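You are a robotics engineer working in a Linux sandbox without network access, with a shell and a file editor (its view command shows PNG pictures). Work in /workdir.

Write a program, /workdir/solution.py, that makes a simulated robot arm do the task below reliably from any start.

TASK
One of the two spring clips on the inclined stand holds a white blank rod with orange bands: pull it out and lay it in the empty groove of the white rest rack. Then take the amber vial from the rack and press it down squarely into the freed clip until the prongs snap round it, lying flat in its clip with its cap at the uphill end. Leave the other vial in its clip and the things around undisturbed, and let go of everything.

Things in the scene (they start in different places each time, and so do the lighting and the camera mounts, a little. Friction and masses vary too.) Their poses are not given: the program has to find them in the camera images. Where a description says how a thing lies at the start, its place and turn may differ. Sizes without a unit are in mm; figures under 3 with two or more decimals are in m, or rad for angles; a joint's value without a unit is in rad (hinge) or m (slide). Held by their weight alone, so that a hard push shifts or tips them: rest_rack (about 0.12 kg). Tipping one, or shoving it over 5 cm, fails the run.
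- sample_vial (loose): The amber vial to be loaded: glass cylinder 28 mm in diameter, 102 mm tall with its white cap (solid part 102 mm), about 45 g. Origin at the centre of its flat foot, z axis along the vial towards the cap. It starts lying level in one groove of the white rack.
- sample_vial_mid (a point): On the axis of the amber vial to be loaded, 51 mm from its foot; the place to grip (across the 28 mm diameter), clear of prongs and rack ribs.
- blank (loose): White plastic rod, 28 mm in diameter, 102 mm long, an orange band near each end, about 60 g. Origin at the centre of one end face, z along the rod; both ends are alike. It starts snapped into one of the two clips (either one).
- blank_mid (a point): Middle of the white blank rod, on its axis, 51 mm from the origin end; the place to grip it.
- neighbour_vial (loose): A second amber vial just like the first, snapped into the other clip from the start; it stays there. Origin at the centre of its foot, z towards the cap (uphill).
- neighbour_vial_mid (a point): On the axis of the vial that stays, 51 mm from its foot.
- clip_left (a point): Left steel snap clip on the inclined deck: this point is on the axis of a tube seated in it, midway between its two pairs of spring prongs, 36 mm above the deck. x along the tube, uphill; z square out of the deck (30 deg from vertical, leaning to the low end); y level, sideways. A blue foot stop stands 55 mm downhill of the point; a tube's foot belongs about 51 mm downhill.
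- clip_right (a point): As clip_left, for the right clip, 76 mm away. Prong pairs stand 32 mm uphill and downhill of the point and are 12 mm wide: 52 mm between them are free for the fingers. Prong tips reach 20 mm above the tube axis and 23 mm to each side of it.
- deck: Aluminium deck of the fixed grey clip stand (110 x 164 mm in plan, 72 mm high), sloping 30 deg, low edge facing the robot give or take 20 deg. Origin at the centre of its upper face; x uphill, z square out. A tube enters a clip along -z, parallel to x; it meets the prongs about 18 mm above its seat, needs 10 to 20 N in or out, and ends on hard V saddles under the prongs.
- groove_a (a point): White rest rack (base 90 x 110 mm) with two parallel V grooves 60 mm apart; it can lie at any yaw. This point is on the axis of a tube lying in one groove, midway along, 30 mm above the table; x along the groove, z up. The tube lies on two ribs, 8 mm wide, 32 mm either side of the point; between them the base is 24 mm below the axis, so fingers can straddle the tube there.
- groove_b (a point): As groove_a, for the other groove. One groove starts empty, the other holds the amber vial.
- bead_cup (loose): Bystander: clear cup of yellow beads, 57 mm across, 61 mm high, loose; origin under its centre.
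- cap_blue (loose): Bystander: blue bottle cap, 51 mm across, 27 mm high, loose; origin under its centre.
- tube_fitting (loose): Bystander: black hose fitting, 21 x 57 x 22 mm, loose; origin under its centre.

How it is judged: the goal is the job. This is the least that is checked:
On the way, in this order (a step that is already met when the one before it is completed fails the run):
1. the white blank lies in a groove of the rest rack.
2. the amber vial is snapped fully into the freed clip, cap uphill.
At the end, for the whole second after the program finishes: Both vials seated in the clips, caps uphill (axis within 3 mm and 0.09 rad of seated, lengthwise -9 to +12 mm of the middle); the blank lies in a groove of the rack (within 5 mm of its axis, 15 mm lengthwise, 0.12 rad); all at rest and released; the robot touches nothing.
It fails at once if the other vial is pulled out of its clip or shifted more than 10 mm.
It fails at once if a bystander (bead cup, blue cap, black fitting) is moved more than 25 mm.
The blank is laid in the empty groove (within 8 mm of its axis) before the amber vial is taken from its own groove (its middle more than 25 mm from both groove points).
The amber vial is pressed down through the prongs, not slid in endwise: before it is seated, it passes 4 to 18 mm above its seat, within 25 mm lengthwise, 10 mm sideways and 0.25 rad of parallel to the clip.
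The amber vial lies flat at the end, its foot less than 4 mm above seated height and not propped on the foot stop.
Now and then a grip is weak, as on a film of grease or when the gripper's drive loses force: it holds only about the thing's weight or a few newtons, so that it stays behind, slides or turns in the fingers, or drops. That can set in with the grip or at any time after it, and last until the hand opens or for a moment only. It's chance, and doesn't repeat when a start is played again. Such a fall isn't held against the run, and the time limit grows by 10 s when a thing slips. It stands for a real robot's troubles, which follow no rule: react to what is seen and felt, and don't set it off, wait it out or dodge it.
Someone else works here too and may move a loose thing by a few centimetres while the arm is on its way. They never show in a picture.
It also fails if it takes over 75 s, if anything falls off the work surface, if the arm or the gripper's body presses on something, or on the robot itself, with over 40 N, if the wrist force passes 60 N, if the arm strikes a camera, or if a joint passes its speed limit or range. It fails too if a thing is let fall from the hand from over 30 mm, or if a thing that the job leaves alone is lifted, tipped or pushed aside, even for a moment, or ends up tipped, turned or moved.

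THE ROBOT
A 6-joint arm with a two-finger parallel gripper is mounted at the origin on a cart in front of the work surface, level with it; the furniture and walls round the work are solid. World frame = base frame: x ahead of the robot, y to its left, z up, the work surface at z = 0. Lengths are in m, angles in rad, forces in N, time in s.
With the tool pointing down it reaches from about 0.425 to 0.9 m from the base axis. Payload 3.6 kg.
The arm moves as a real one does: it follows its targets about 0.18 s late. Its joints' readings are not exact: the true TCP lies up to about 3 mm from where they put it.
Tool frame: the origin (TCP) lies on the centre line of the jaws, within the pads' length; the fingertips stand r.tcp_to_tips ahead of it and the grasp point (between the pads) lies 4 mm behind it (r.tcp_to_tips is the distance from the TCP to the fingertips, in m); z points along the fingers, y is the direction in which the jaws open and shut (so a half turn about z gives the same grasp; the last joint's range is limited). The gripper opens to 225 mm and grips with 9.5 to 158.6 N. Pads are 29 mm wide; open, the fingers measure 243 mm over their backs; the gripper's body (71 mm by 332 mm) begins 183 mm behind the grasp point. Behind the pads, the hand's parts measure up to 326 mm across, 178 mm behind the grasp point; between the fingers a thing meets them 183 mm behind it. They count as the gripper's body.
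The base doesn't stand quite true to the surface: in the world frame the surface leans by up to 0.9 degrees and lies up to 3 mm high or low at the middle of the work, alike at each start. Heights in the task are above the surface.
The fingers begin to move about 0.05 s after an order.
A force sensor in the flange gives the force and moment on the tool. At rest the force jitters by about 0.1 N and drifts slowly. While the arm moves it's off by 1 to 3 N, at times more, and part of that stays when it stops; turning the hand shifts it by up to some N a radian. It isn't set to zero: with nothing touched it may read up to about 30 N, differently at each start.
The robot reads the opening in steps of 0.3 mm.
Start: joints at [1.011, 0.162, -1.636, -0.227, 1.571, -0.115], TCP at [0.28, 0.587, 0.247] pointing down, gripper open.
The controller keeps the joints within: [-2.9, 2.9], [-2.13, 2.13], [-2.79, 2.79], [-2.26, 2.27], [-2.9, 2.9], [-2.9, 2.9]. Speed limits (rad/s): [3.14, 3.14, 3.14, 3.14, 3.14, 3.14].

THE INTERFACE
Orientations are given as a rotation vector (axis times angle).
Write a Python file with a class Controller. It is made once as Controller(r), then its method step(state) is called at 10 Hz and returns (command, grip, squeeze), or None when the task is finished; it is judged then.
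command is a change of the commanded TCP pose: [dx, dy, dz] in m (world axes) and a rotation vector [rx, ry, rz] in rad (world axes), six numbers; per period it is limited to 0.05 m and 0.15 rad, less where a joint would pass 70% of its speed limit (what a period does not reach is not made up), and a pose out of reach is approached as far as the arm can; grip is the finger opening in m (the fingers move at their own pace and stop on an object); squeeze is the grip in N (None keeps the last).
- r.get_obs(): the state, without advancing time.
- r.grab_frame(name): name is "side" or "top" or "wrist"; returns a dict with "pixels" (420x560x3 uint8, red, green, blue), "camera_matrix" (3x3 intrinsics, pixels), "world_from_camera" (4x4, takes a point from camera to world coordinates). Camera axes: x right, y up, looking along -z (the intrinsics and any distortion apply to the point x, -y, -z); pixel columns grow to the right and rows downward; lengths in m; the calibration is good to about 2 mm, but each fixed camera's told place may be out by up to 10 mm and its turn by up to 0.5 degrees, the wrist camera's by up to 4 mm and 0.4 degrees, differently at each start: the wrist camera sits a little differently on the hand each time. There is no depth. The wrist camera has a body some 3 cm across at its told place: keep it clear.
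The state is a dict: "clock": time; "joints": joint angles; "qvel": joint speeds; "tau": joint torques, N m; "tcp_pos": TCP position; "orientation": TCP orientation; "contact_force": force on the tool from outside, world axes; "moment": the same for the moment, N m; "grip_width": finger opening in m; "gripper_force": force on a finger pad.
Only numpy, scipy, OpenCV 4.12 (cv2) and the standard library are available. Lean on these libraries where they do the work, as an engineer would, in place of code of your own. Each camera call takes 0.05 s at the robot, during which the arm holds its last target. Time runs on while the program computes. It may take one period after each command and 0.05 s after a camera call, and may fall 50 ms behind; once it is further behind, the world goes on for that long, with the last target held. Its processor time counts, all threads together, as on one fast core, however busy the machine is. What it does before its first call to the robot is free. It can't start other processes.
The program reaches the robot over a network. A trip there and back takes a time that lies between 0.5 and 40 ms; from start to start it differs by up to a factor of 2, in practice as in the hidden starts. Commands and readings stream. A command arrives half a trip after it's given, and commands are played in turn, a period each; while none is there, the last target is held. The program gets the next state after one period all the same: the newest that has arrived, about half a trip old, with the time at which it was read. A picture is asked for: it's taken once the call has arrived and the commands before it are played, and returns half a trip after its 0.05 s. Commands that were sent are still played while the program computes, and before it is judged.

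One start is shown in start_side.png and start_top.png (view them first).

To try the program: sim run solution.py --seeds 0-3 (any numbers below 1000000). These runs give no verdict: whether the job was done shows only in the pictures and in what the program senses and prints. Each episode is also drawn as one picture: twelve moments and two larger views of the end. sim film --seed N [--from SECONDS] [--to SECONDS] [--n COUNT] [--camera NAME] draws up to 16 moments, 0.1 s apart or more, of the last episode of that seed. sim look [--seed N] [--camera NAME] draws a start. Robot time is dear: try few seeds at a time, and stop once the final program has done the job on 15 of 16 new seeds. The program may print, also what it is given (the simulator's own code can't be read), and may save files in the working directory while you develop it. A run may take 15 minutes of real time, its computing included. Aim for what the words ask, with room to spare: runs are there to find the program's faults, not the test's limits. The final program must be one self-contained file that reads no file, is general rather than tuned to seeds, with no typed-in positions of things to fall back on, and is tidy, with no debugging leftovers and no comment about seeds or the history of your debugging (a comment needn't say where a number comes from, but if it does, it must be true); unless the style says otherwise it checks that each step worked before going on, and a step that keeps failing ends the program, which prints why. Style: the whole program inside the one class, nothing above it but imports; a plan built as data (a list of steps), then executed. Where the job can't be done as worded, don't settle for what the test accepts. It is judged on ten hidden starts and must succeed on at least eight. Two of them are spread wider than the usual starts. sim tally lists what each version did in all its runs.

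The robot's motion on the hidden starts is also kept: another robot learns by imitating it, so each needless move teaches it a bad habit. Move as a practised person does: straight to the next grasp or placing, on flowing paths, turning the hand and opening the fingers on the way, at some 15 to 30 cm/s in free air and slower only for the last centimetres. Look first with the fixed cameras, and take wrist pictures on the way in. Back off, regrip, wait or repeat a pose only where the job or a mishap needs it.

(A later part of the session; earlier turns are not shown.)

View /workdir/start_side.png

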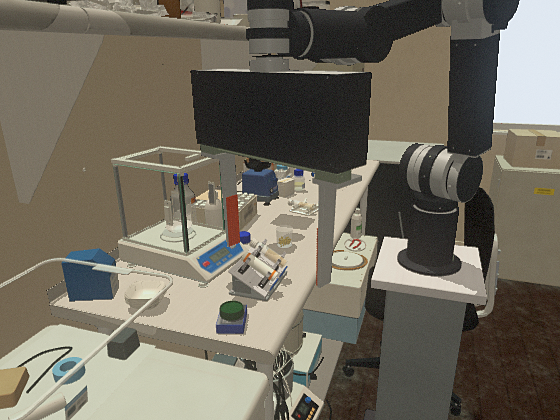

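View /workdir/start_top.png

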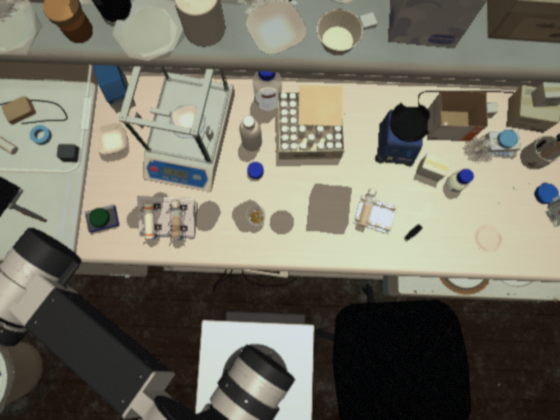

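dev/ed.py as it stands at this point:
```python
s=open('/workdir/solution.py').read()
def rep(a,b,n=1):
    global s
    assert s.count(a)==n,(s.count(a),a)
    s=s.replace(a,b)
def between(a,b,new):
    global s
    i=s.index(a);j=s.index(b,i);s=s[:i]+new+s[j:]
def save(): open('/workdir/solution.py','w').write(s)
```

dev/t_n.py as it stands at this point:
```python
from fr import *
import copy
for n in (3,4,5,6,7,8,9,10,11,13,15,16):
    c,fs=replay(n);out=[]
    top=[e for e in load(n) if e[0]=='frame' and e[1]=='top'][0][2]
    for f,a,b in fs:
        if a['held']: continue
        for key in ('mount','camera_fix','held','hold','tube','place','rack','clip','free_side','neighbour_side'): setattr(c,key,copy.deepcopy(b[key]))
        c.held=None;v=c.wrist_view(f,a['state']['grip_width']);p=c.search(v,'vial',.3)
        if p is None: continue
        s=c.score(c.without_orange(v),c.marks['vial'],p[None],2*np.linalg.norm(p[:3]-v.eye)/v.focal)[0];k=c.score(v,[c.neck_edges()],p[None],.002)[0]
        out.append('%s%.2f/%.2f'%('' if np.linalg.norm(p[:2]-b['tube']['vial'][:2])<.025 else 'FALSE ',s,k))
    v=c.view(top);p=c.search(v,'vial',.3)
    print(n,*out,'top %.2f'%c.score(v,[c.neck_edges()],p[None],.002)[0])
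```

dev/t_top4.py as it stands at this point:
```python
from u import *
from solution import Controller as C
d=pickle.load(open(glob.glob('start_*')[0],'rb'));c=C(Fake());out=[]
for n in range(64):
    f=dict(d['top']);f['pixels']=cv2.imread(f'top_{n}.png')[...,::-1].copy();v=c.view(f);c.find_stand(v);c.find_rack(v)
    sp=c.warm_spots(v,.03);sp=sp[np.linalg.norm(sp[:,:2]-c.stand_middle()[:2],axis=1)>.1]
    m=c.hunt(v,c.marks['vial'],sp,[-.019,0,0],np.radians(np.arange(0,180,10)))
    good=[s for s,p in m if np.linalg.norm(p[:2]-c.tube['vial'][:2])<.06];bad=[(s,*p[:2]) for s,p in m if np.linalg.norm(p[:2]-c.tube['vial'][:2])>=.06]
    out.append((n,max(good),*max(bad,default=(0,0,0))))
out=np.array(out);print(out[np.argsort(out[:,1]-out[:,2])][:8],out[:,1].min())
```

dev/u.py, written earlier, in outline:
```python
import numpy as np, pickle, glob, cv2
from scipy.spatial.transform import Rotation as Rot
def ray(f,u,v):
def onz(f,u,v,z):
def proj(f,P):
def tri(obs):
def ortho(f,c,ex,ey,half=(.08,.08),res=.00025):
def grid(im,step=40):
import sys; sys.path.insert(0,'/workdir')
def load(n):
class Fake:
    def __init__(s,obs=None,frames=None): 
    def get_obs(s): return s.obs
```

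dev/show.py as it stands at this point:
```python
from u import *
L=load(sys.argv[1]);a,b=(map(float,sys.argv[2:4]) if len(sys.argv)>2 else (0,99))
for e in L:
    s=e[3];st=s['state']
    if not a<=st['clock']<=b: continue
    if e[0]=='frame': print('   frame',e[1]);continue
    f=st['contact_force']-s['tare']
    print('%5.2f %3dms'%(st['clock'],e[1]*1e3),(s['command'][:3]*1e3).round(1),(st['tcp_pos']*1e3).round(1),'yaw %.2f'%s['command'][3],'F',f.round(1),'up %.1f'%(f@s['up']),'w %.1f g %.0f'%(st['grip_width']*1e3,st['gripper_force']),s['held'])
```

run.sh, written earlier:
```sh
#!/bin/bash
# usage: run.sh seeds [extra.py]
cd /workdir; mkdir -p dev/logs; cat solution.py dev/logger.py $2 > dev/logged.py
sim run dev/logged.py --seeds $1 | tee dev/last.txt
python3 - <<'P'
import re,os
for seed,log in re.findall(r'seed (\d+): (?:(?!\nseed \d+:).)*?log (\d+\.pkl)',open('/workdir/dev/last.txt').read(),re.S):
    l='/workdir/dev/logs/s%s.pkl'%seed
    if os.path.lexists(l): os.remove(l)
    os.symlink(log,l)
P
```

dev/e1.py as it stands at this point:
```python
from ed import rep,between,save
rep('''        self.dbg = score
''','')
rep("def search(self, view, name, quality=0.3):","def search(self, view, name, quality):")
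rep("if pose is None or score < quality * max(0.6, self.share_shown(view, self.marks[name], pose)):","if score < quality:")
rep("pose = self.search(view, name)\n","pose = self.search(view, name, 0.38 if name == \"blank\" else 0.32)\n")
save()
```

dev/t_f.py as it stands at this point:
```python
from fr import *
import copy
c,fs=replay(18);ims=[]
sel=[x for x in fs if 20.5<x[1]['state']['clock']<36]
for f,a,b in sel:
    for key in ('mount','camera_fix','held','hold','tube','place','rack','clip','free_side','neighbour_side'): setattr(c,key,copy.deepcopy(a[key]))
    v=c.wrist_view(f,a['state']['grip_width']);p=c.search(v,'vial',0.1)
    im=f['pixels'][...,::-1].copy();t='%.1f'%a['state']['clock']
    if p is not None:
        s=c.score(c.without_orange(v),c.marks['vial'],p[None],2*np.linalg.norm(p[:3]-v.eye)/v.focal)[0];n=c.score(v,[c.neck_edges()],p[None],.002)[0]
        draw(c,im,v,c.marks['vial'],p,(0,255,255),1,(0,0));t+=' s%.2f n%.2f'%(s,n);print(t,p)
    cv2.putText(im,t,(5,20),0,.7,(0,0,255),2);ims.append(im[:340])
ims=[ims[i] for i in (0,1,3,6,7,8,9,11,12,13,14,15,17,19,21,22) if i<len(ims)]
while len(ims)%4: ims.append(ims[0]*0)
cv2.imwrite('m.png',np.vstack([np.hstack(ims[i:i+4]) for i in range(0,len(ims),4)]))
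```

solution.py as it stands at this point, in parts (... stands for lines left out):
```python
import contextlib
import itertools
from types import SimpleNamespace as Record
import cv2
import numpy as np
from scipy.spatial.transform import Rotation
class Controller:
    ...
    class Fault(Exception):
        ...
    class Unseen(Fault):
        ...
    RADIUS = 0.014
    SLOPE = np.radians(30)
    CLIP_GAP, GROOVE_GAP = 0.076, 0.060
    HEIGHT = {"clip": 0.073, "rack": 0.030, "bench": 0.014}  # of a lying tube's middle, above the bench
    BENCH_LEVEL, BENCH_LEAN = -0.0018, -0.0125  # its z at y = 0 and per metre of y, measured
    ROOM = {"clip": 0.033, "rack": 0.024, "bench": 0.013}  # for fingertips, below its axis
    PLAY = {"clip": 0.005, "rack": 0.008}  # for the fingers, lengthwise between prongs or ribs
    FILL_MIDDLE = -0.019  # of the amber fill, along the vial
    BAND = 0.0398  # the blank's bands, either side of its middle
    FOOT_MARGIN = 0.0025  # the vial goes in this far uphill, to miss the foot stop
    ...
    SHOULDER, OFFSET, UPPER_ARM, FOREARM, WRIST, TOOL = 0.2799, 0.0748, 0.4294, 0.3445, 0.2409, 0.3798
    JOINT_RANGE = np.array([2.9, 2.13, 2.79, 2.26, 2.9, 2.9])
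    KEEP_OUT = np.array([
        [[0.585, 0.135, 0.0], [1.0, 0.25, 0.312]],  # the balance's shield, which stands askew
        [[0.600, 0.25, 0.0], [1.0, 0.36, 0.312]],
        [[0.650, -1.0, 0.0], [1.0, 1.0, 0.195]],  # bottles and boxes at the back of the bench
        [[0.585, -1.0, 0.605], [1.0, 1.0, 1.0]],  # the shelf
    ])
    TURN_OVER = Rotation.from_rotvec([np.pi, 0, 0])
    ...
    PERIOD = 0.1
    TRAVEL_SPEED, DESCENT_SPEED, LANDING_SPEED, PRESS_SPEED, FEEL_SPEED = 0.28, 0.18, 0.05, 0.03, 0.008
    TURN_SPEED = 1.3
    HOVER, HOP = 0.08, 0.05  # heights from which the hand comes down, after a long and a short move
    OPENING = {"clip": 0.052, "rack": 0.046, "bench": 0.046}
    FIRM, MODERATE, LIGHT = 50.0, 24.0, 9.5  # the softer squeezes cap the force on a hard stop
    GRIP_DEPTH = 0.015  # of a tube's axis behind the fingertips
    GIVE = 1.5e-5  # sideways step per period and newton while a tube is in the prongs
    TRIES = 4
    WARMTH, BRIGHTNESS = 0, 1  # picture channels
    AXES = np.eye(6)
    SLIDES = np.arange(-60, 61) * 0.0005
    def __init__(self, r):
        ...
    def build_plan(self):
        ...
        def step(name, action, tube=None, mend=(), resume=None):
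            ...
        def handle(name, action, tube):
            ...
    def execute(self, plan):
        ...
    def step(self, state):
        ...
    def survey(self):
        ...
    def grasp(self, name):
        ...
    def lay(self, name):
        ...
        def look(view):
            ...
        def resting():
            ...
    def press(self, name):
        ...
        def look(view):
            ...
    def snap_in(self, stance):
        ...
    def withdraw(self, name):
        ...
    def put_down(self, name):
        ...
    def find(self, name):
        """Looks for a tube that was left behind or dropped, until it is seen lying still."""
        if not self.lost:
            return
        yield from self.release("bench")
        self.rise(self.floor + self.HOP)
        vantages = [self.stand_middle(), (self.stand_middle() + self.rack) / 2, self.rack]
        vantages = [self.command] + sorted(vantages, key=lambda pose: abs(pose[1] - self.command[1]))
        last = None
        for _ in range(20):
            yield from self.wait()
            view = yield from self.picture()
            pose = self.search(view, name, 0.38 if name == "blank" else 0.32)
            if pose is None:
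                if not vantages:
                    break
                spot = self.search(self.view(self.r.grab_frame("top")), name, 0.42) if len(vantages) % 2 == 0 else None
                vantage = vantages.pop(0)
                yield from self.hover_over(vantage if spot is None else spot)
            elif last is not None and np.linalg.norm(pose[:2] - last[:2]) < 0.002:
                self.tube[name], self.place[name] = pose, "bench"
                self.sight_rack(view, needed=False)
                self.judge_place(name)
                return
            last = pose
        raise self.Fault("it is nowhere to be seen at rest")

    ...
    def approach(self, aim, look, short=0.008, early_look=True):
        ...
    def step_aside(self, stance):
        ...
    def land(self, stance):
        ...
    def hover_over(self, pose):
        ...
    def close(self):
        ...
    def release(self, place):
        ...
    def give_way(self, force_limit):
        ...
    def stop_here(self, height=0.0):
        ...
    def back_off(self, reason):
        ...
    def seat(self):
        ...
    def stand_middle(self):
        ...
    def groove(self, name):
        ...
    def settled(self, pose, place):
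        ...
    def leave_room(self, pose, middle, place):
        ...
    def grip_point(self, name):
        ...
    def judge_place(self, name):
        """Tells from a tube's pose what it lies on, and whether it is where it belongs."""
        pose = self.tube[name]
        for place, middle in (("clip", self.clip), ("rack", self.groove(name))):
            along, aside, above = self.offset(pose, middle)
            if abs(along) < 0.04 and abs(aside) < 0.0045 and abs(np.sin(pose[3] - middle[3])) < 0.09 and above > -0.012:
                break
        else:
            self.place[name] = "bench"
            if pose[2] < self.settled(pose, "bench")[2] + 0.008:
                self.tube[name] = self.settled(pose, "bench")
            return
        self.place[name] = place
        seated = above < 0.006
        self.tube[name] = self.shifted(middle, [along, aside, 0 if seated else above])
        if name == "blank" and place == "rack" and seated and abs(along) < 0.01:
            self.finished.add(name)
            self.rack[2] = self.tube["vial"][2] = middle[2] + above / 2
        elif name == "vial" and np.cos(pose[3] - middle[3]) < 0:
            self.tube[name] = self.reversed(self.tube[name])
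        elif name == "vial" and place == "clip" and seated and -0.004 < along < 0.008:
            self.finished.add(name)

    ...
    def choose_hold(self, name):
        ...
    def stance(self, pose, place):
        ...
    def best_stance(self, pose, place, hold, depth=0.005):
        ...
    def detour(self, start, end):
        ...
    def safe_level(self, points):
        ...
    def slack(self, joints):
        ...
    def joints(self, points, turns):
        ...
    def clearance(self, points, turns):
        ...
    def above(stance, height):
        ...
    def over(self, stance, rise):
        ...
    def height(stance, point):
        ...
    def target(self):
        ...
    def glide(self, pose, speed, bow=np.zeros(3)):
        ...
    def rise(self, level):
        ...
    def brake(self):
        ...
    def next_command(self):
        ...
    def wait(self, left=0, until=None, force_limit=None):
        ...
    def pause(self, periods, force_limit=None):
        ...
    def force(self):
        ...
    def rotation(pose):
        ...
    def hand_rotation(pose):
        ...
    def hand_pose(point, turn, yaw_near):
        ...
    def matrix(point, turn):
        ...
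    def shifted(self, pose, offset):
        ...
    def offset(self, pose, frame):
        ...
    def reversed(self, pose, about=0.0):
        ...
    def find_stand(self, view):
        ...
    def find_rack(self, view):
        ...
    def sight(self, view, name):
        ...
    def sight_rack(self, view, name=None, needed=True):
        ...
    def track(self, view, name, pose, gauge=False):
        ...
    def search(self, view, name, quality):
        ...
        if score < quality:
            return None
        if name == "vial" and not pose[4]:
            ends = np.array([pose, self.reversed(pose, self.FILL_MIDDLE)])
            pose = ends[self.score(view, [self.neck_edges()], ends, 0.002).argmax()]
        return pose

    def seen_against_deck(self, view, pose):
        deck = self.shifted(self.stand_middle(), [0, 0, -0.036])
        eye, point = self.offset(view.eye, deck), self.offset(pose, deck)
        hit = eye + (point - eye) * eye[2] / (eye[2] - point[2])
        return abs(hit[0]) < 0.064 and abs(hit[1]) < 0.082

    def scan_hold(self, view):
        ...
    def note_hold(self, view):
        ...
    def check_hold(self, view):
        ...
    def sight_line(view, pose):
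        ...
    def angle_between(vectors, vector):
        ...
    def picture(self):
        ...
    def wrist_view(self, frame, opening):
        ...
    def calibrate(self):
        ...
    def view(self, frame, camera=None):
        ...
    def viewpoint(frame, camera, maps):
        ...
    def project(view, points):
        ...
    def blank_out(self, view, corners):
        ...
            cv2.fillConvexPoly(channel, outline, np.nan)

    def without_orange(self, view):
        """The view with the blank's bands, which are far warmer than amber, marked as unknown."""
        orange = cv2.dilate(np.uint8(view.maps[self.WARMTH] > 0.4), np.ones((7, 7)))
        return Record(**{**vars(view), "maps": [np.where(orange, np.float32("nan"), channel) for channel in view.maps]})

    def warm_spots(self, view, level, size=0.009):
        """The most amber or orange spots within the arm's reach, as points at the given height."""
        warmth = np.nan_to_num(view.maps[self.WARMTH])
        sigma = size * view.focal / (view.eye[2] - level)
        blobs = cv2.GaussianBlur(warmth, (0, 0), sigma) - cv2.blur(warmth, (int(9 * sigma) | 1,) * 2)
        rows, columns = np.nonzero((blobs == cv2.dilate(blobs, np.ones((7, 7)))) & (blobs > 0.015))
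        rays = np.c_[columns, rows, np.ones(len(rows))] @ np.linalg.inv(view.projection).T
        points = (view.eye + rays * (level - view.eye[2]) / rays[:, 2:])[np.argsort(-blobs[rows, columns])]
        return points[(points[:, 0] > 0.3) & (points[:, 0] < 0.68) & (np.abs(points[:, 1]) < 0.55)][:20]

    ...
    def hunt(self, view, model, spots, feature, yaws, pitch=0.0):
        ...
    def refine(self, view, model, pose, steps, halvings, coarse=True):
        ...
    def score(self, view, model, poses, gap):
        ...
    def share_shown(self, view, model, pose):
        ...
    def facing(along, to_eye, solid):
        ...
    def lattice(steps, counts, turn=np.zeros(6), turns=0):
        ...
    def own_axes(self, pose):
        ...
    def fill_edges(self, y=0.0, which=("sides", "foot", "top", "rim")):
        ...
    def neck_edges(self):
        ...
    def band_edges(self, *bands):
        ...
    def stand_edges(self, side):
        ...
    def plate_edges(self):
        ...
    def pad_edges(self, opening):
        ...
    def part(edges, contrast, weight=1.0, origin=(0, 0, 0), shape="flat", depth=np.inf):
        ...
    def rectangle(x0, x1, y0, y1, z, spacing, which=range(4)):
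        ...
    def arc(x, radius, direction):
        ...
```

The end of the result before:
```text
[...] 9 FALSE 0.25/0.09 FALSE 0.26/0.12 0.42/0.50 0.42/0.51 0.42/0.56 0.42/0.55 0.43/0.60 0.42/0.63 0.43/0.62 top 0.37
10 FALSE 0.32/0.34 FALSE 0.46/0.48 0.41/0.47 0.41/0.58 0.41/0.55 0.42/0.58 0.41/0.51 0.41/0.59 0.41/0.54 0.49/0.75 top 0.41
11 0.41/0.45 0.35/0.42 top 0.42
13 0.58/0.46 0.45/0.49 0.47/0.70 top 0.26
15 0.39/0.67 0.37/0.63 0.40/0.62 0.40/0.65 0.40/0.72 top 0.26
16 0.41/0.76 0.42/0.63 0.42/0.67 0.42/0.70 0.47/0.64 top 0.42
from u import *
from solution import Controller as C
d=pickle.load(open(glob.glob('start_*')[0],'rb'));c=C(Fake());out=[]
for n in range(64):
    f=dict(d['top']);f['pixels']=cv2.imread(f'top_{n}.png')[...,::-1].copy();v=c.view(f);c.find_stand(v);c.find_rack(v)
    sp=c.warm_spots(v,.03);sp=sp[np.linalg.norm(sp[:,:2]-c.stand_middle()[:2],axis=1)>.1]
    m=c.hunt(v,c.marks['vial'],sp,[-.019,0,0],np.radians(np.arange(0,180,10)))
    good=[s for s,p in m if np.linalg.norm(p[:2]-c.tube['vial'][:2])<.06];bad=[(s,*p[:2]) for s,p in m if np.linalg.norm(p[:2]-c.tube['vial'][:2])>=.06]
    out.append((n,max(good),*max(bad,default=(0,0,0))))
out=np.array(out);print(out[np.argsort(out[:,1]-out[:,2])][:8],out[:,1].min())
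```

```bash
cd /workdir/dev && cat > e1.py <<'E'
from ed import rep,between,save
between('''    def search(self''','''    def seen_against_deck''','''    def search(self, view, name):
        """The pose of a tube anywhere in the picture, lying level or on the deck's slope; else None."""
        view = self.without_orange(view) if name == "vial" else view
        feature = [self.BAND if name == "blank" else self.FILL_MIDDLE, 0, 0]
        other = self.shifted(self.clip, [self.FILL_MIDDLE, self.neighbour_side * self.CLIP_GAP, 0])[:3] - view.eye
        level, uphill = np.radians(np.arange(0, 360, 9)), self.clip[3] + np.linspace(-0.4, 0.4, 7)
        found = []
        for height, yaws, pitch in ((0.022, level, 0.0), (0.075, uphill, self.SLOPE)):
            spots = self.warm_spots(view, height + feature[0] * np.sin(pitch), 0.005 if name == "blank" else 0.009)
            spots = spots[self.angle_between(spots - view.eye, other) * np.linalg.norm(other) > 0.03]
            for _, pose in self.hunt(view, self.marks[name], spots, feature, yaws, pitch):
                steps = [*self.AXES[[0, 1, 3]] * [[0.002], [0.002], [0.03]], self.sight_line(view, pose) * 0.006]
                score, pose = self.refine(view, self.marks[name], pose, steps, 4)
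                if name == "vial":
                    ends = np.array([pose] if pitch else [pose, self.reversed(pose, self.FILL_MIDDLE)])
                    necks = self.score(view, [self.neck_edges()], ends, 0.002)
                    score, pose = min(score, necks.max()), ends[necks.argmax()]
                if pose[0] > self.BENCH_EDGE and self.seen_against_deck(view, pose) == bool(pitch):
                    found.append((score, pose))
        score, pose = max(found, key=lambda match: match[0], default=(0, None))
        return pose if score > (0.38 if name == "blank" else 0.32) else None

''')
rep('''pose = self.search(view, name, 0.38 if name == "blank" else 0.32)''','pose = self.search(view, name)')
rep('''                spot = self.search(self.view(self.r.grab_frame("top")), name, 0.42) if len(vantages) % 2 == 0 else None
                vantage = vantages.pop(0)
                yield from self.hover_over(vantage if spot is None else spot)
''','''                yield from self.hover_over(vantages.pop(0))
''')
rep('''    ROOM = {''','''    BENCH_EDGE = 0.325  # its front, in x
    ROOM = {''')
rep('''        return points[(points[:, 0] > 0.3) & (points[:, 0] < 0.68) & (np.abs(points[:, 1]) < 0.55)][:20]''',
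'''        return points[(points[:, 0] > self.BENCH_EDGE - 0.02) & (points[:, 0] < 0.68) & (np.abs(points[:, 1]) < 0.55)][:20]''')
rep('''            if pose[2] < self.settled(pose, "bench")[2] + 0.008:
''','''            on_rack = np.linalg.norm(pose[:2] - self.rack[:2]) < 0.07 and pose[2] > self.settled(pose, "bench")[2] + 0.008
            if not (on_rack or pose[4]):
''')
save()
E
python3 e1.py; sed -i "s/c.search(v,'vial',0.1)/c.search(v,'vial')/" t_f.py; python3 t_f.py; sed -i "s/,'vial',.3)/,'vial')/; s/^    v=c.view(top).*//; s/,'top %.2f.*/)/; s/'FALSE '/'FALSE %s'%(p-b['tube']['vial'])/" t_n.py; python3 t_n.py; python3 t_top4.py; cat t_top3.py t_plan.py
```

```text
21.0 s0.44 n0.61 [ 0.3418 -0.1076  0.011   0.045   0.      0.    ]
22.0 s0.50 n0.76 [ 0.3548 -0.1828  0.0262  0.6529  0.      0.    ]
22.1 s0.50 n0.74 [ 0.3547 -0.1833  0.0254  0.6591  0.      0.    ]
22.3 s0.50 n0.73 [ 0.3544 -0.1835  0.0247  0.6566  0.      0.    ]
22.5 s0.50 n0.77 [ 0.3557 -0.1829  0.0282  0.6529  0.      0.    ]
22.6 s0.51 n0.74 [ 0.3543 -0.1838  0.0247  0.6554  0.      0.    ]
22.8 s0.50 n0.74 [ 0.3545 -0.1835  0.0247  0.6554  0.      0.    ]
23.4 s0.50 n0.76 [ 0.3546 -0.1846  0.0254  0.6529  0.      0.    ]
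23.9 s0.51 n0.76 [ 0.3552 -0.1847  0.0276  0.6483  0.      0.    ]
28.1 s0.50 n0.76 [ 0.3557 -0.1848  0.029   0.6521  0.      0.    ]
31.6 s0.50 n0.75 [ 0.3547 -0.1851  0.0262  0.6483  0.      0.    ]
3 0.51/0.53 0.49/0.57 0.48/0.73
4 0.45/0.50 0.44/0.76
5 0.41/0.60 0.52/0.81
6 0.44/0.56 0.44/0.77
7 0.52/0.60 0.51/0.58 0.51/0.62 0.50/0.60 0.52/0.59 0.50/0.57 0.51/0.60
8 0.44/0.56 0.43/0.54 0.43/0.56 0.43/0.56 0.44/0.56 0.43/0.56 0.43/0.55
9 0.42/0.50 0.42/0.51 0.42/0.56 0.42/0.55 0.43/0.60 0.42/0.63 0.43/0.62
10 0.41/0.47 0.41/0.58 0.41/0.55 0.42/0.58 0.41/0.51 0.41/0.59 0.41/0.54 0.49/0.75
11 0.41/0.45 0.35/0.42
13 0.58/0.46 0.45/0.49 0.47/0.70
15 0.39/0.67 0.37/0.63 0.40/0.62 0.40/0.65 0.40/0.72
16 0.41/0.76 0.42/0.63 0.42/0.67 0.42/0.70 0.47/0.64
[[28.      0.5346  0.5766  0.525  -0.1981]
 [ 3.      0.5178  0.5354  0.4581  0.2612]
 [23.      0.4932  0.5001  0.543   0.0292]
 [ 1.      0.542   0.5464  0.4273  0.3028]
 [39.      0.5246  0.5168  0.3165 -0.5301]
 [48.      0.5237  0.5074  0.3101 -0.5191]
 [13.      0.5183  0.502   0.325  -0.5341]
 [10.      0.5119  0.4921  0.3169 -0.488 ]] 0.4635296165943146
from u import *
from solution import Controller as C
import itertools
d=pickle.load(open(glob.glob('start_*')[0],'rb'));c=C(Fake());out=[]
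for n in range(64):
    f=dict(d['top']);f['pixels']=cv2.imread(f'top_{n}.png')[...,::-1].copy();v=c.view(f);c.find_stand(v);c.find_rack(v)
    vial=c.tube['vial'];r=[]
    for pose, side in itertools.product((vial, c.reversed(vial, c.FILL_MIDDLE)), (c.free_side, -c.free_side)):
        rack = c.shifted(pose, [0, side * c.GROOVE_GAP / 2, 0])
        racks = rack + c.lattice(c.own_axes(rack)[:2] * 0.003, (3, 1), c.AXES[3] * 0.04, 2)
        r.append((c.score(v, [c.plate_edges()], racks, 0.0035).max(),c.score(v,[c.neck_edges()],pose[None],.0035)[0]))
    r=np.array(r);out.append((n,r[0,0]-r[1:,0].max(),r[0,1]-r[2,1],(r[0]@[1,.3])-(r[1:]@[1,.3]).max(),c.rack[0]))
out=np.array(out);print(out[np.argsort(out[:,1])][:10]);print(out[np.argsort(out[:,2])][:6]);print(out[:,4].min())
from u import *
from solution import Controller as C
import time
c=C(Fake())
rng=np.random.default_rng(0);bad=0;rows=[];start=c.command.copy()
for i in range(400):
    L=[rng.uniform(.385,.47),rng.uniform(.17,.33)];R=[rng.uniform(.42,.58),rng.uniform(-.3,-.05)]
    if i%2: L,R=R,L
    c.neighbour_side=rng.choice([-1,1]);c.command=start.copy();c.hold=np.zeros(6)
    c.clip=c.shifted(np.r_[L,.07,rng.uniform(-.4,.4),C.SLOPE,0],[0,-c.neighbour_side*.038,0]);c.rack=np.r_[R,.03,rng.uniform(-np.pi,np.pi),0,0];c.free_side=rng.choice([-1,1])
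    c.tube={'blank':c.clip,'vial':c.groove('vial')}
    try:
        c.choose_hold('vial');t=time.time();c.choose_hold('blank');t=time.time()-t;h1=c.hold;a=c.stance(c.clip,'clip');c.command=a.pose;b=c.stance(c.groove('blank'),'rack');c.command=b.pose;c.choose_hold('vial');d=c.stance(c.groove('vial'),'rack');c.command=d.pose;e=c.stance(c.seat(),'clip')
    except C.Fault as f: bad+=1;print('infeasible',np.r_[L,c.clip[3]],c.rack[[0,1,3]]);continue
    m=[];bw=[]
    for p,q in ((start,c.over(a,.08)),(c.over(a,.08),c.over(b,.08)),(c.over(d,.08),c.over(e,.08))):
        bow=c.detour(p,q);X=np.linspace(p,q,30);X[:,:3]+=np.outer(np.sin(np.linspace(0,np.pi,30)),bow);bw.append(np.linalg.norm(bow));J=np.unwrap(c.joints(X[:,:3],c.hand_rotation(X)),axis=0);m.append([(C.JOINT_RANGE-np.abs(J)).min(),c.clearance(X[:,:3],c.hand_rotation(X)).min()])
    m=np.min(m,0);rows.append([*m,np.degrees(h1[4]),np.degrees(c.hold[4]),c.hold[2]+.008,np.degrees(np.arccos(min(1,d.up[2]))),abs(b.pose[3]-d.pose[3]),t,h1[3],c.hold[3],max(bw)])
    if m[0]<.02 or m[1]<.003 or rows[-1][6]>.5: print('path',np.r_[L,c.clip[3]],c.rack[[0,1,3]],np.array(rows[-1]))
print(bad);print(np.percentile(rows,[0,5,25,50,75,85,95,100],axis=0))
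```

```bash
cd /workdir/dev && cat > e1.py <<'E'
from ed import rep,between,save
rep("BENCH_EDGE = 0.325","BENCH_EDGE = 0.33")
between("    def warm_spots(","        warmth = np.nan_to_num",'''    def warm_spots(self, view, level, size=0.009, overhang=0.0):
        """The most amber or orange spots on the bench within reach, as points at the given height."""
''')
rep("        return points[(points[:, 0] > self.BENCH_EDGE - 0.02) & (points[:, 0] < 0.68) & (np.abs(points[:, 1]) < 0.55)][:20]",
"""        x, y, _ = points.T
        return points[(x > self.BENCH_EDGE - overhang) & (x < 0.68) & (np.abs(y) < 0.55)][:20]""")
rep("spots = self.warm_spots(view, height + feature[0] * np.sin(pitch), 0.005 if name == \"blank\" else 0.009)","spots = self.warm_spots(view, height + feature[0] * np.sin(pitch), size, overhang=0.025)")
rep('''        feature = [self.BAND if name == "blank" else self.FILL_MIDDLE, 0, 0]
''','''        along, size, quality = (self.BAND, 0.005, 0.38) if name == "blank" else (self.FILL_MIDDLE, 0.009, 0.32)
''')
rep("height + feature[0] * np.sin(pitch)","height + along * np.sin(pitch)")
rep("self.hunt(view, self.marks[name], spots, feature, yaws, pitch)","self.hunt(view, self.marks[name], spots, [along, 0, 0], yaws, pitch)")
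rep('''score > (0.38 if name == "blank" else 0.32)''','score > quality')
save()
E
python3 e1.py; python3 t_top4.py; cat > t_drop.py <<'E'
from u import *
from solution import Controller as C
import time
c=C(Fake())
rng=np.random.default_rng(0);start=c.command.copy()
for name in ('vial','blank'):
  bad=[];N=0
  for i in range(200):
    L=[rng.uniform(.385,.44),rng.uniform(.2,.33)];R=[rng.uniform(.40,.55),rng.uniform(-.3,-.1)]
    if i%2: L,R=R,L
    c.neighbour_side=rng.choice([-1,1]);c.command=start.copy();c.hold=np.zeros(6);c.command[3]=0
    c.clip=c.shifted(np.r_[L,.07,rng.uniform(-.3,.3),C.SLOPE,0],[0,-c.neighbour_side*.038,0]);c.rack=np.r_[R,.03,rng.uniform(-np.pi,np.pi),0,0];c.free_side=rng.choice([-1,1])
    p=np.r_[rng.uniform(.35,.56),rng.uniform(-.25,.2),.014,rng.uniform(-np.pi,np.pi),0,0]
    c.tube={name:p};c.place[name]='bench';N+=1
    t=time.time();c.choose_hold(name);t=time.time()-t
    try: c.stance(c.tube[name],'bench')
    except C.Fault: bad.append([0,*p[[0,1,3]]]);continue
    try: c.stance(c.seat(),'clip') if name=='vial' else c.stance(c.groove(name),'rack')
    except C.Fault:
        try: c.stance(c.groove(name),'rack')
        except C.Fault: bad.append([1,*p[[0,1,3]]])
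  print(name,len(bad),N,t);print(np.array(bad).round(2)[:30])
E
python3 t_drop.py
```

```text
[[31.      0.543   0.5159  0.3384 -0.5061]
 [63.      0.4945  0.4488  0.4401  0.03  ]
 [53.      0.5164  0.4579  0.361   0.3108]
 [59.      0.5898  0.5299  0.342  -0.5123]
 [25.      0.5009  0.4207  0.4253  0.0352]
 [60.      0.5038  0.4208  0.406  -0.0223]
 [55.      0.6255  0.5117  0.3612 -0.5124]
 [48.      0.5237  0.3766  0.6653 -0.4444]] 0.4635296165943146
vial 21 200 0.03685879707336426
[[ 0.    0.56  0.06  0.95]
 [ 0.    0.54  0.17 -0.89]
 [ 0.    0.56  0.18 -0.25]
 [ 0.    0.55  0.15  2.03]
 [ 0.    0.48  0.18 -0.82]
 [ 0.    0.55  0.17  1.56]
 [ 0.    0.55  0.06  2.03]
 [ 0.    0.52  0.2  -0.94]
 [ 0.    0.55  0.06 -0.83]
 [ 0.    0.51  0.13  2.27]
 [ 0.    0.35 -0.24  3.08]
 [ 0.    0.4   0.2  -2.9 ]
 [ 0.    0.55  0.04 -0.83]
 [ 0.    0.42  0.17 -1.1 ]
 [ 0.    0.54  0.09 -0.71]
 [ 0.    0.51  0.16 -0.67]
 [ 0.    0.54  0.15  1.69]
 [ 0.    0.55 -0.17 -1.04]
 [ 0.    0.39 -0.08 -3.1 ]
 [ 0.    0.55  0.02  2.32]
 [ 0.    0.51  0.19  1.59]]
blank 6 200 0.10185885429382324
[[ 0.    0.49  0.18  1.93]
 [ 0.    0.52  0.1  -1.22]
 [ 0.    0.51  0.19 -1.32]
 [ 0.    0.49  0.12 -1.03]
 [ 0.    0.52  0.1   2.42]
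 [ 0.    0.5   0.2  -1.49]]
```

```bash
cd /workdir; sed -i 's/(np.abs(y) < 0.55)/(np.abs(y) < 0.48)/' solution.py; cat > dev/x4.py <<'E'

_L = Controller
class Controller(_L):
    """the first grip on the vial goes feeble over the clip and stays so until the hand opens"""
    weak=None; w=0.0274; tr=[]
    def step(s,st):
        real=st['gripper_force']
        if s.weak: st=dict(st,gripper_force=s.squeeze)
        out=_L.step(s,st)
        if out is None: print(np.round(s.tr,1).tolist()); return out
        if s.weak is None and s.held=='vial' and np.linalg.norm(st['tcp_pos'][:2]-s.clip[:2])<0.2: s.weak=True; s.w=0.0270
        if s.weak and out[1]>0.03: s.weak=False
        if s.weak:
            s.w+=np.clip(0.00002*(real-1.5),-0.0001,0.0001); s.tr.append((s.w*1e3,real))
            return out[0],s.w,9.5
        return out
E
dev/run.sh 19 dev/x4.py
```

```text
seed 19: ran (51.48 s, 0.21 s of it while the program computed)
  peaks (forces smoothed over 0.04 s; joint_speed as a share of its limit): {'wrist_N': 12.84, 'joint_speed': 0.44}
  printed:
    log 1799223191586.pkl
    19.3 s: could not press the vial into the clip: no seat was felt
    24.8 s: could not put the vial down: the vial is not to be seen where it was
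    29.6 s: could not find the vial: it is nowhere to be seen at rest
    34.5 s: could not find the vial: it is nowhere to be seen at rest
    38.7 s: could not grasp the vial: the hand cannot reach there
    45.8 s: could not find the vial: it is nowhere to be seen at rest
    50.2 s: could not find the vial: it is nowhere to be seen at rest
    Giving up: failed 4 times to find the vial.
    [[27.1, 50.0], [27.2, 9.5], [27.3, 9.5], [27.4, 9.5], [27.5, 9.5], [27.6, 9.5], [27.7, 8.7], [27.8, 6.5], [27.9, 4.2], [27.9, 2.9], [27.9, 2.2], [27.9, 1.8], [27.9, 1.7], [27.9, 1.6], [27.9, 1.5], [27.9, 1.5], [27.9, 1.5], [27.9, 1.5], [27.9, 1.5], [27.9, 1.9], [27.9, 1.6], [27.9, 1.5], [27.9, 1.0], [27.9, 0.1], [27.9, 0.0], [27.8, 0.0], [27.8, 0.0], [27.8, 0.0], [27.7, 0.0], [27.7, 0.0], [27.7, 0.0], [27.6, 0.0], [27.6, 0.0], [27.6, 0.0], [27.6, 0.0], [27.5, 0.0], [27.5, 0.0], [27.5, 0.0], [27.4, 0.0], [27.4, 0.0], [27.4, 0.0], [27.3, 0.0], [27.3, 0.0], [27.3, 0.0], [27.3, 0.0], [27.2, 0.0], [27.2, 0.0], [27.2, 0.0], [27.1, 0.0], [27.1, 0.0], [27.1, 0.0], [27.0, 0.0], [27.0, 0.0], [27.0, 0.0], [27.0, 0.0], [26.9, 0.0], [26.9, 0.0], [26.9, 0.0], [26.8, 0.0], [26.8, 0.0], [26.8, 0.0], [26.7, 0.0], [26.7, 0.0], [26.7, 0.0], [26.7, 0.0], [26.6, 0.0], [26.6, 0.0], [26.6, 0.0], [26.5, 0.0], [26.5, 0.0], [26.5, 0.0], [26.4, 0.0], [26.4, 0.0], [26.4, 0.0], [26.4, 0.0], [26.3, 0.0], [26.3, 0.0], [26.3, 0.0], [26.2, 0.0], [26.2, 0.0], [26.2, 0.0], [26.1, 0.0], [26.1, 0.0], [26.1, 0.0], [26.1, 0.0], [26.0, 0.0], [26.0, 0.0]]
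seed 19 drawn, picture: /workdir/pics/film_24_19.png
1 run
```

```bash
cd /workdir; sim film --seed 19 --from 15.5 --to 20 --n 16 --camera wrist; cd dev; python3 show.py 19 15.5 20 | cut -c1-150
```

```text
picture: /workdir/pics/part_0_19.png
15.51   0ms [ 402.1 -277.7  147.8] [ 404.1 -208.4  149.5] yaw -0.26 F [ 1.6 -1.3 -0.6] up -0.6 w 27.7 g 50 vial
15.61   0ms [ 401.9 -291.7  148.2] [ 401.1 -233.   146.7] yaw -0.27 F [ 0.3 -1.2 -3. ] up -3.1 w 27.7 g 50 vial
15.71   0ms [ 402.9 -298.4  146.5] [ 399.9 -256.3  146.4] yaw -0.27 F [ 0.2 -2.4 -0.2] up -0.6 w 27.7 g 50 vial
15.81   0ms [ 406.6 -301.   139.8] [ 399.5 -275.   146.9] yaw -0.27 F [-0.7 -3.7 -0.4] up -0.5 w 27.7 g 50 vial
15.91   0ms [ 413.1 -302.8  128.1] [ 400.2 -287.5  146.4] yaw -0.27 F [-1.8 -2.1  0. ] up 0.6 w 27.7 g 50 vial
16.01   0ms [ 420.6 -304.9  114.6] [ 403.5 -295.2  143.4] yaw -0.27 F [-0.9 -1.6 -1.6] up -1.2 w 28.0 g 50 vial
   frame wrist
16.11   6ms [ 427.  -306.7  103. ] [ 409.5 -302.8  138.7] yaw -0.27 F [ 0.2 -3.1  2.3] up 1.5 w 28.0 g 50 vial
16.27  15ms [ 430.8 -307.8   96.3] [ 418.6 -308.4  124.5] yaw -0.27 F [-0.6  1.2 -1.1] up -0.4 w 28.0 g 50 vial
16.37   0ms [ 431.8 -308.1   94.4] [ 424.1 -309.9  115.7] yaw -0.27 F [-0.7  0.3 -1.1] up -0.6 w 28.0 g 50 vial
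16.47   0ms [ 431.9 -308.1   94.3] [ 428.9 -310.7  107.5] yaw -0.27 F [ 1.5 -0.2 -1.6] up -2.2 w 28.0 g 50 vial
16.57   0ms [ 432.2 -308.2   93.7] [ 431.7 -311.2  102.3] yaw -0.27 F [ 1.2 -0.5 -1.1] up -1.6 w 28.0 g 24 vial
16.67   0ms [ 432.9 -308.4   92.4] [ 432.4 -310.6   99. ] yaw -0.27 F [ 0.2  0.6 -1.2] up -1.0 w 28.0 g 24 vial
16.77   0ms [ 434.  -308.7   90.5] [ 432.6 -309.6   96.7] yaw -0.27 F [ 0.3  0.2 -0.8] up -0.8 w 28.0 g 24 vial
16.87   0ms [ 435.3 -309.    88.1] [ 433.  -309.    94.9] yaw -0.27 F [-0.5  0.4 -1.3] up -0.8 w 28.0 g 24 vial
16.97   0ms [ 436.7 -309.4   85.6] [ 433.8 -308.8   92.9] yaw -0.27 F [-0.5  0.2 -1. ] up -0.6 w 28.0 g 24 vial
17.07   0ms [ 438.1 -309.8   83.1] [ 434.8 -308.8   90.5] yaw -0.27 F [ 0.4  0.3 -1.1] up -1.1 w 28.0 g 24 vial
17.17   0ms [ 439.5 -310.2   80.6] [ 436.  -309.    88.1] yaw -0.27 F [-0.7  1.4  1.2] up 1.6 w 28.0 g 24 vial
17.27   0ms [ 440.9 -310.6   78.1] [ 437.5 -309.4   85.8] yaw -0.27 F [-0.6  1.   2.2] up 2.4 w 28.0 g 24 vial
17.37   0ms [ 442.3 -311.    75.6] [ 438.8 -309.8   83.2] yaw -0.27 F [-1.2  1.3  1.2] up 1.8 w 28.0 g 24 vial
17.47   0ms [ 443.6 -311.3   73.2] [ 440.1 -310.1   80.6] yaw -0.27 F [-0.6  0.4  1.1] up 1.3 w 28.0 g 24 vial
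17.57   0ms [ 444.7 -311.6   71.2] [ 441.3 -310.4   77.8] yaw -0.27 F [-0.4 -0.2 -1. ] up -0.7 w 28.0 g 24 vial
17.67   1ms [ 445.4 -311.8   70. ] [ 442.6 -310.6   75.3] yaw -0.27 F [ 0.4 -0.  -1.1] up -1.2 w 28.0 g 10 vial
17.77   0ms [ 445.7 -311.9   69.4] [ 443.7 -310.8   73. ] yaw -0.27 F [ 0.2  0.4 -1. ] up -0.9 w 28.0 g 10 vial
17.87   0ms [ 445.8 -311.9   69.2] [ 444.5 -310.9   71.3] yaw -0.27 F [ 0.1  0.4 -1.1] up -0.9 w 27.7 g 10 vial
17.97   0ms [ 445.9 -312.    69.1] [ 445.1 -311.    70.1] yaw -0.27 F [ 0.3  0.1 -0.3] up -0.4 w 27.7 g 10 vial
18.07   0ms [ 446.1 -312.    68.7] [ 445.3 -311.1   69.5] yaw -0.27 F [ 0.2  0.3 -0.6] up -0.6 w 27.7 g 10 vial
18.17   0ms [ 446.4 -312.1   68.2] [ 445.5 -311.1   69.3] yaw -0.27 F [ 0.4  0.3 -0.7] up -0.7 w 27.7 g 10 vial
18.27   1ms [ 446.7 -312.2   67.6] [ 445.6 -311.1   69. ] yaw -0.27 F [ 0.3  0.1 -0.4] up -0.5 w 27.7 g 10 vial
18.37   2ms [ 447.1 -312.3   66.9] [ 445.8 -311.2   68.6] yaw -0.27 F [ 0.5  0.2 -0.4] up -0.5 w 27.7 g 10 vial
18.47   0ms [ 447.5 -312.4   66.2] [ 446.1 -311.2   68. ] yaw -0.27 F [ 0.5  0.5 -0.5] up -0.6 w 27.7 g 10 vial
18.57   0ms [ 447.9 -312.5   65.6] [ 446.3 -311.2   67.2] yaw -0.27 F [ 0.1  0.1 -0.5] up -0.5 w 27.7 g 10 vial
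18.67   1ms [ 448.2 -312.6   64.9] [ 446.6 -311.2   66.5] yaw -0.27 F [ 0.5  0.6 -0.1] up -0.3 w 27.7 g 10 vial
18.77   0ms [ 448.6 -312.7   64.3] [ 446.9 -311.2   65.7] yaw -0.27 F [ 0.3  0.3 -0.1] up -0.2 w 27.7 g 10 vial
18.87   0ms [ 448.9 -312.8   63.7] [ 447.2 -311.2   65. ] yaw -0.27 F [ 0.2  0.7 -0.3] up -0.3 w 27.4 g 10 vial
18.97   0ms [ 449.1 -312.9   63.4] [ 447.4 -311.2   64.2] yaw -0.27 F [-0.1  0.7 -0.3] up -0.2 w 27.4 g 10 vial
19.07   0ms [ 449.1 -312.9   63.2] [ 448.1 -311.7   64. ] yaw -0.27 F [ 0.9 -0.1 -0.3] up -0.7 w 27.4 g 10 vial
19.17   0ms [ 449.2 -312.9   63.2] [ 448.7 -312.2   63.9] yaw -0.27 F [ 0.   0.4 -0.7] up -0.5 w 27.4 g 10 vial
19.27   7ms [ 448.5 -312.7   64.4] [ 449.  -312.4   63.8] yaw -0.27 F [ 0.6  0.5 -0.7] up -0.8 w 27.4 g 10 vial
19.37   0ms [ 445.9 -312.    69.1] [ 449.1 -312.5   63.7] yaw -0.27 F [ 0.4  0.7 -0.1] up -0.2 w 27.4 g 50 vial
19.47   0ms [ 440.6 -310.5   78.6] [ 449.1 -312.5   63.8] yaw -0.27 F [ 0.5  0.7 -3.8] up -3.4 w 27.4 g 50 vial
19.57   0ms [ 433.4 -308.4   91.6] [ 448.5 -311.8   66.6] yaw -0.27 F [ 2.   1.  -2.9] up -3.3 w 27.4 g 50 vial
19.67   0ms [ 425.5 -306.2  105.8] [ 445.3 -310.9   73.2] yaw -0.27 F [ 1.1  0.7 -3.6] up -3.6 w 27.4 g 50 vial
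19.77   0ms [ 417.6 -304.   120. ] [ 439.4 -310.    83.5] yaw -0.27 F [ 1.  -0.6 -1.1] up -1.5 w 27.1 g 50 vial
19.87   0ms [ 410.4 -301.9  133. ] [ 431.5 -307.7   95.2] yaw -0.27 F [ 0.9 -1.4 -1.3] up -1.7 w 27.1 g 50 vial
19.97  10ms [ 405.1 -299.   142.5] [ 424.  -305.6  108.7] yaw -0.27 F [1.1 0.5 0.5] up -0.0 w 27.1 g 50 vial
```

View /workdir/pics/part_0_19.png

View /workdir/pics/film_24_19.png

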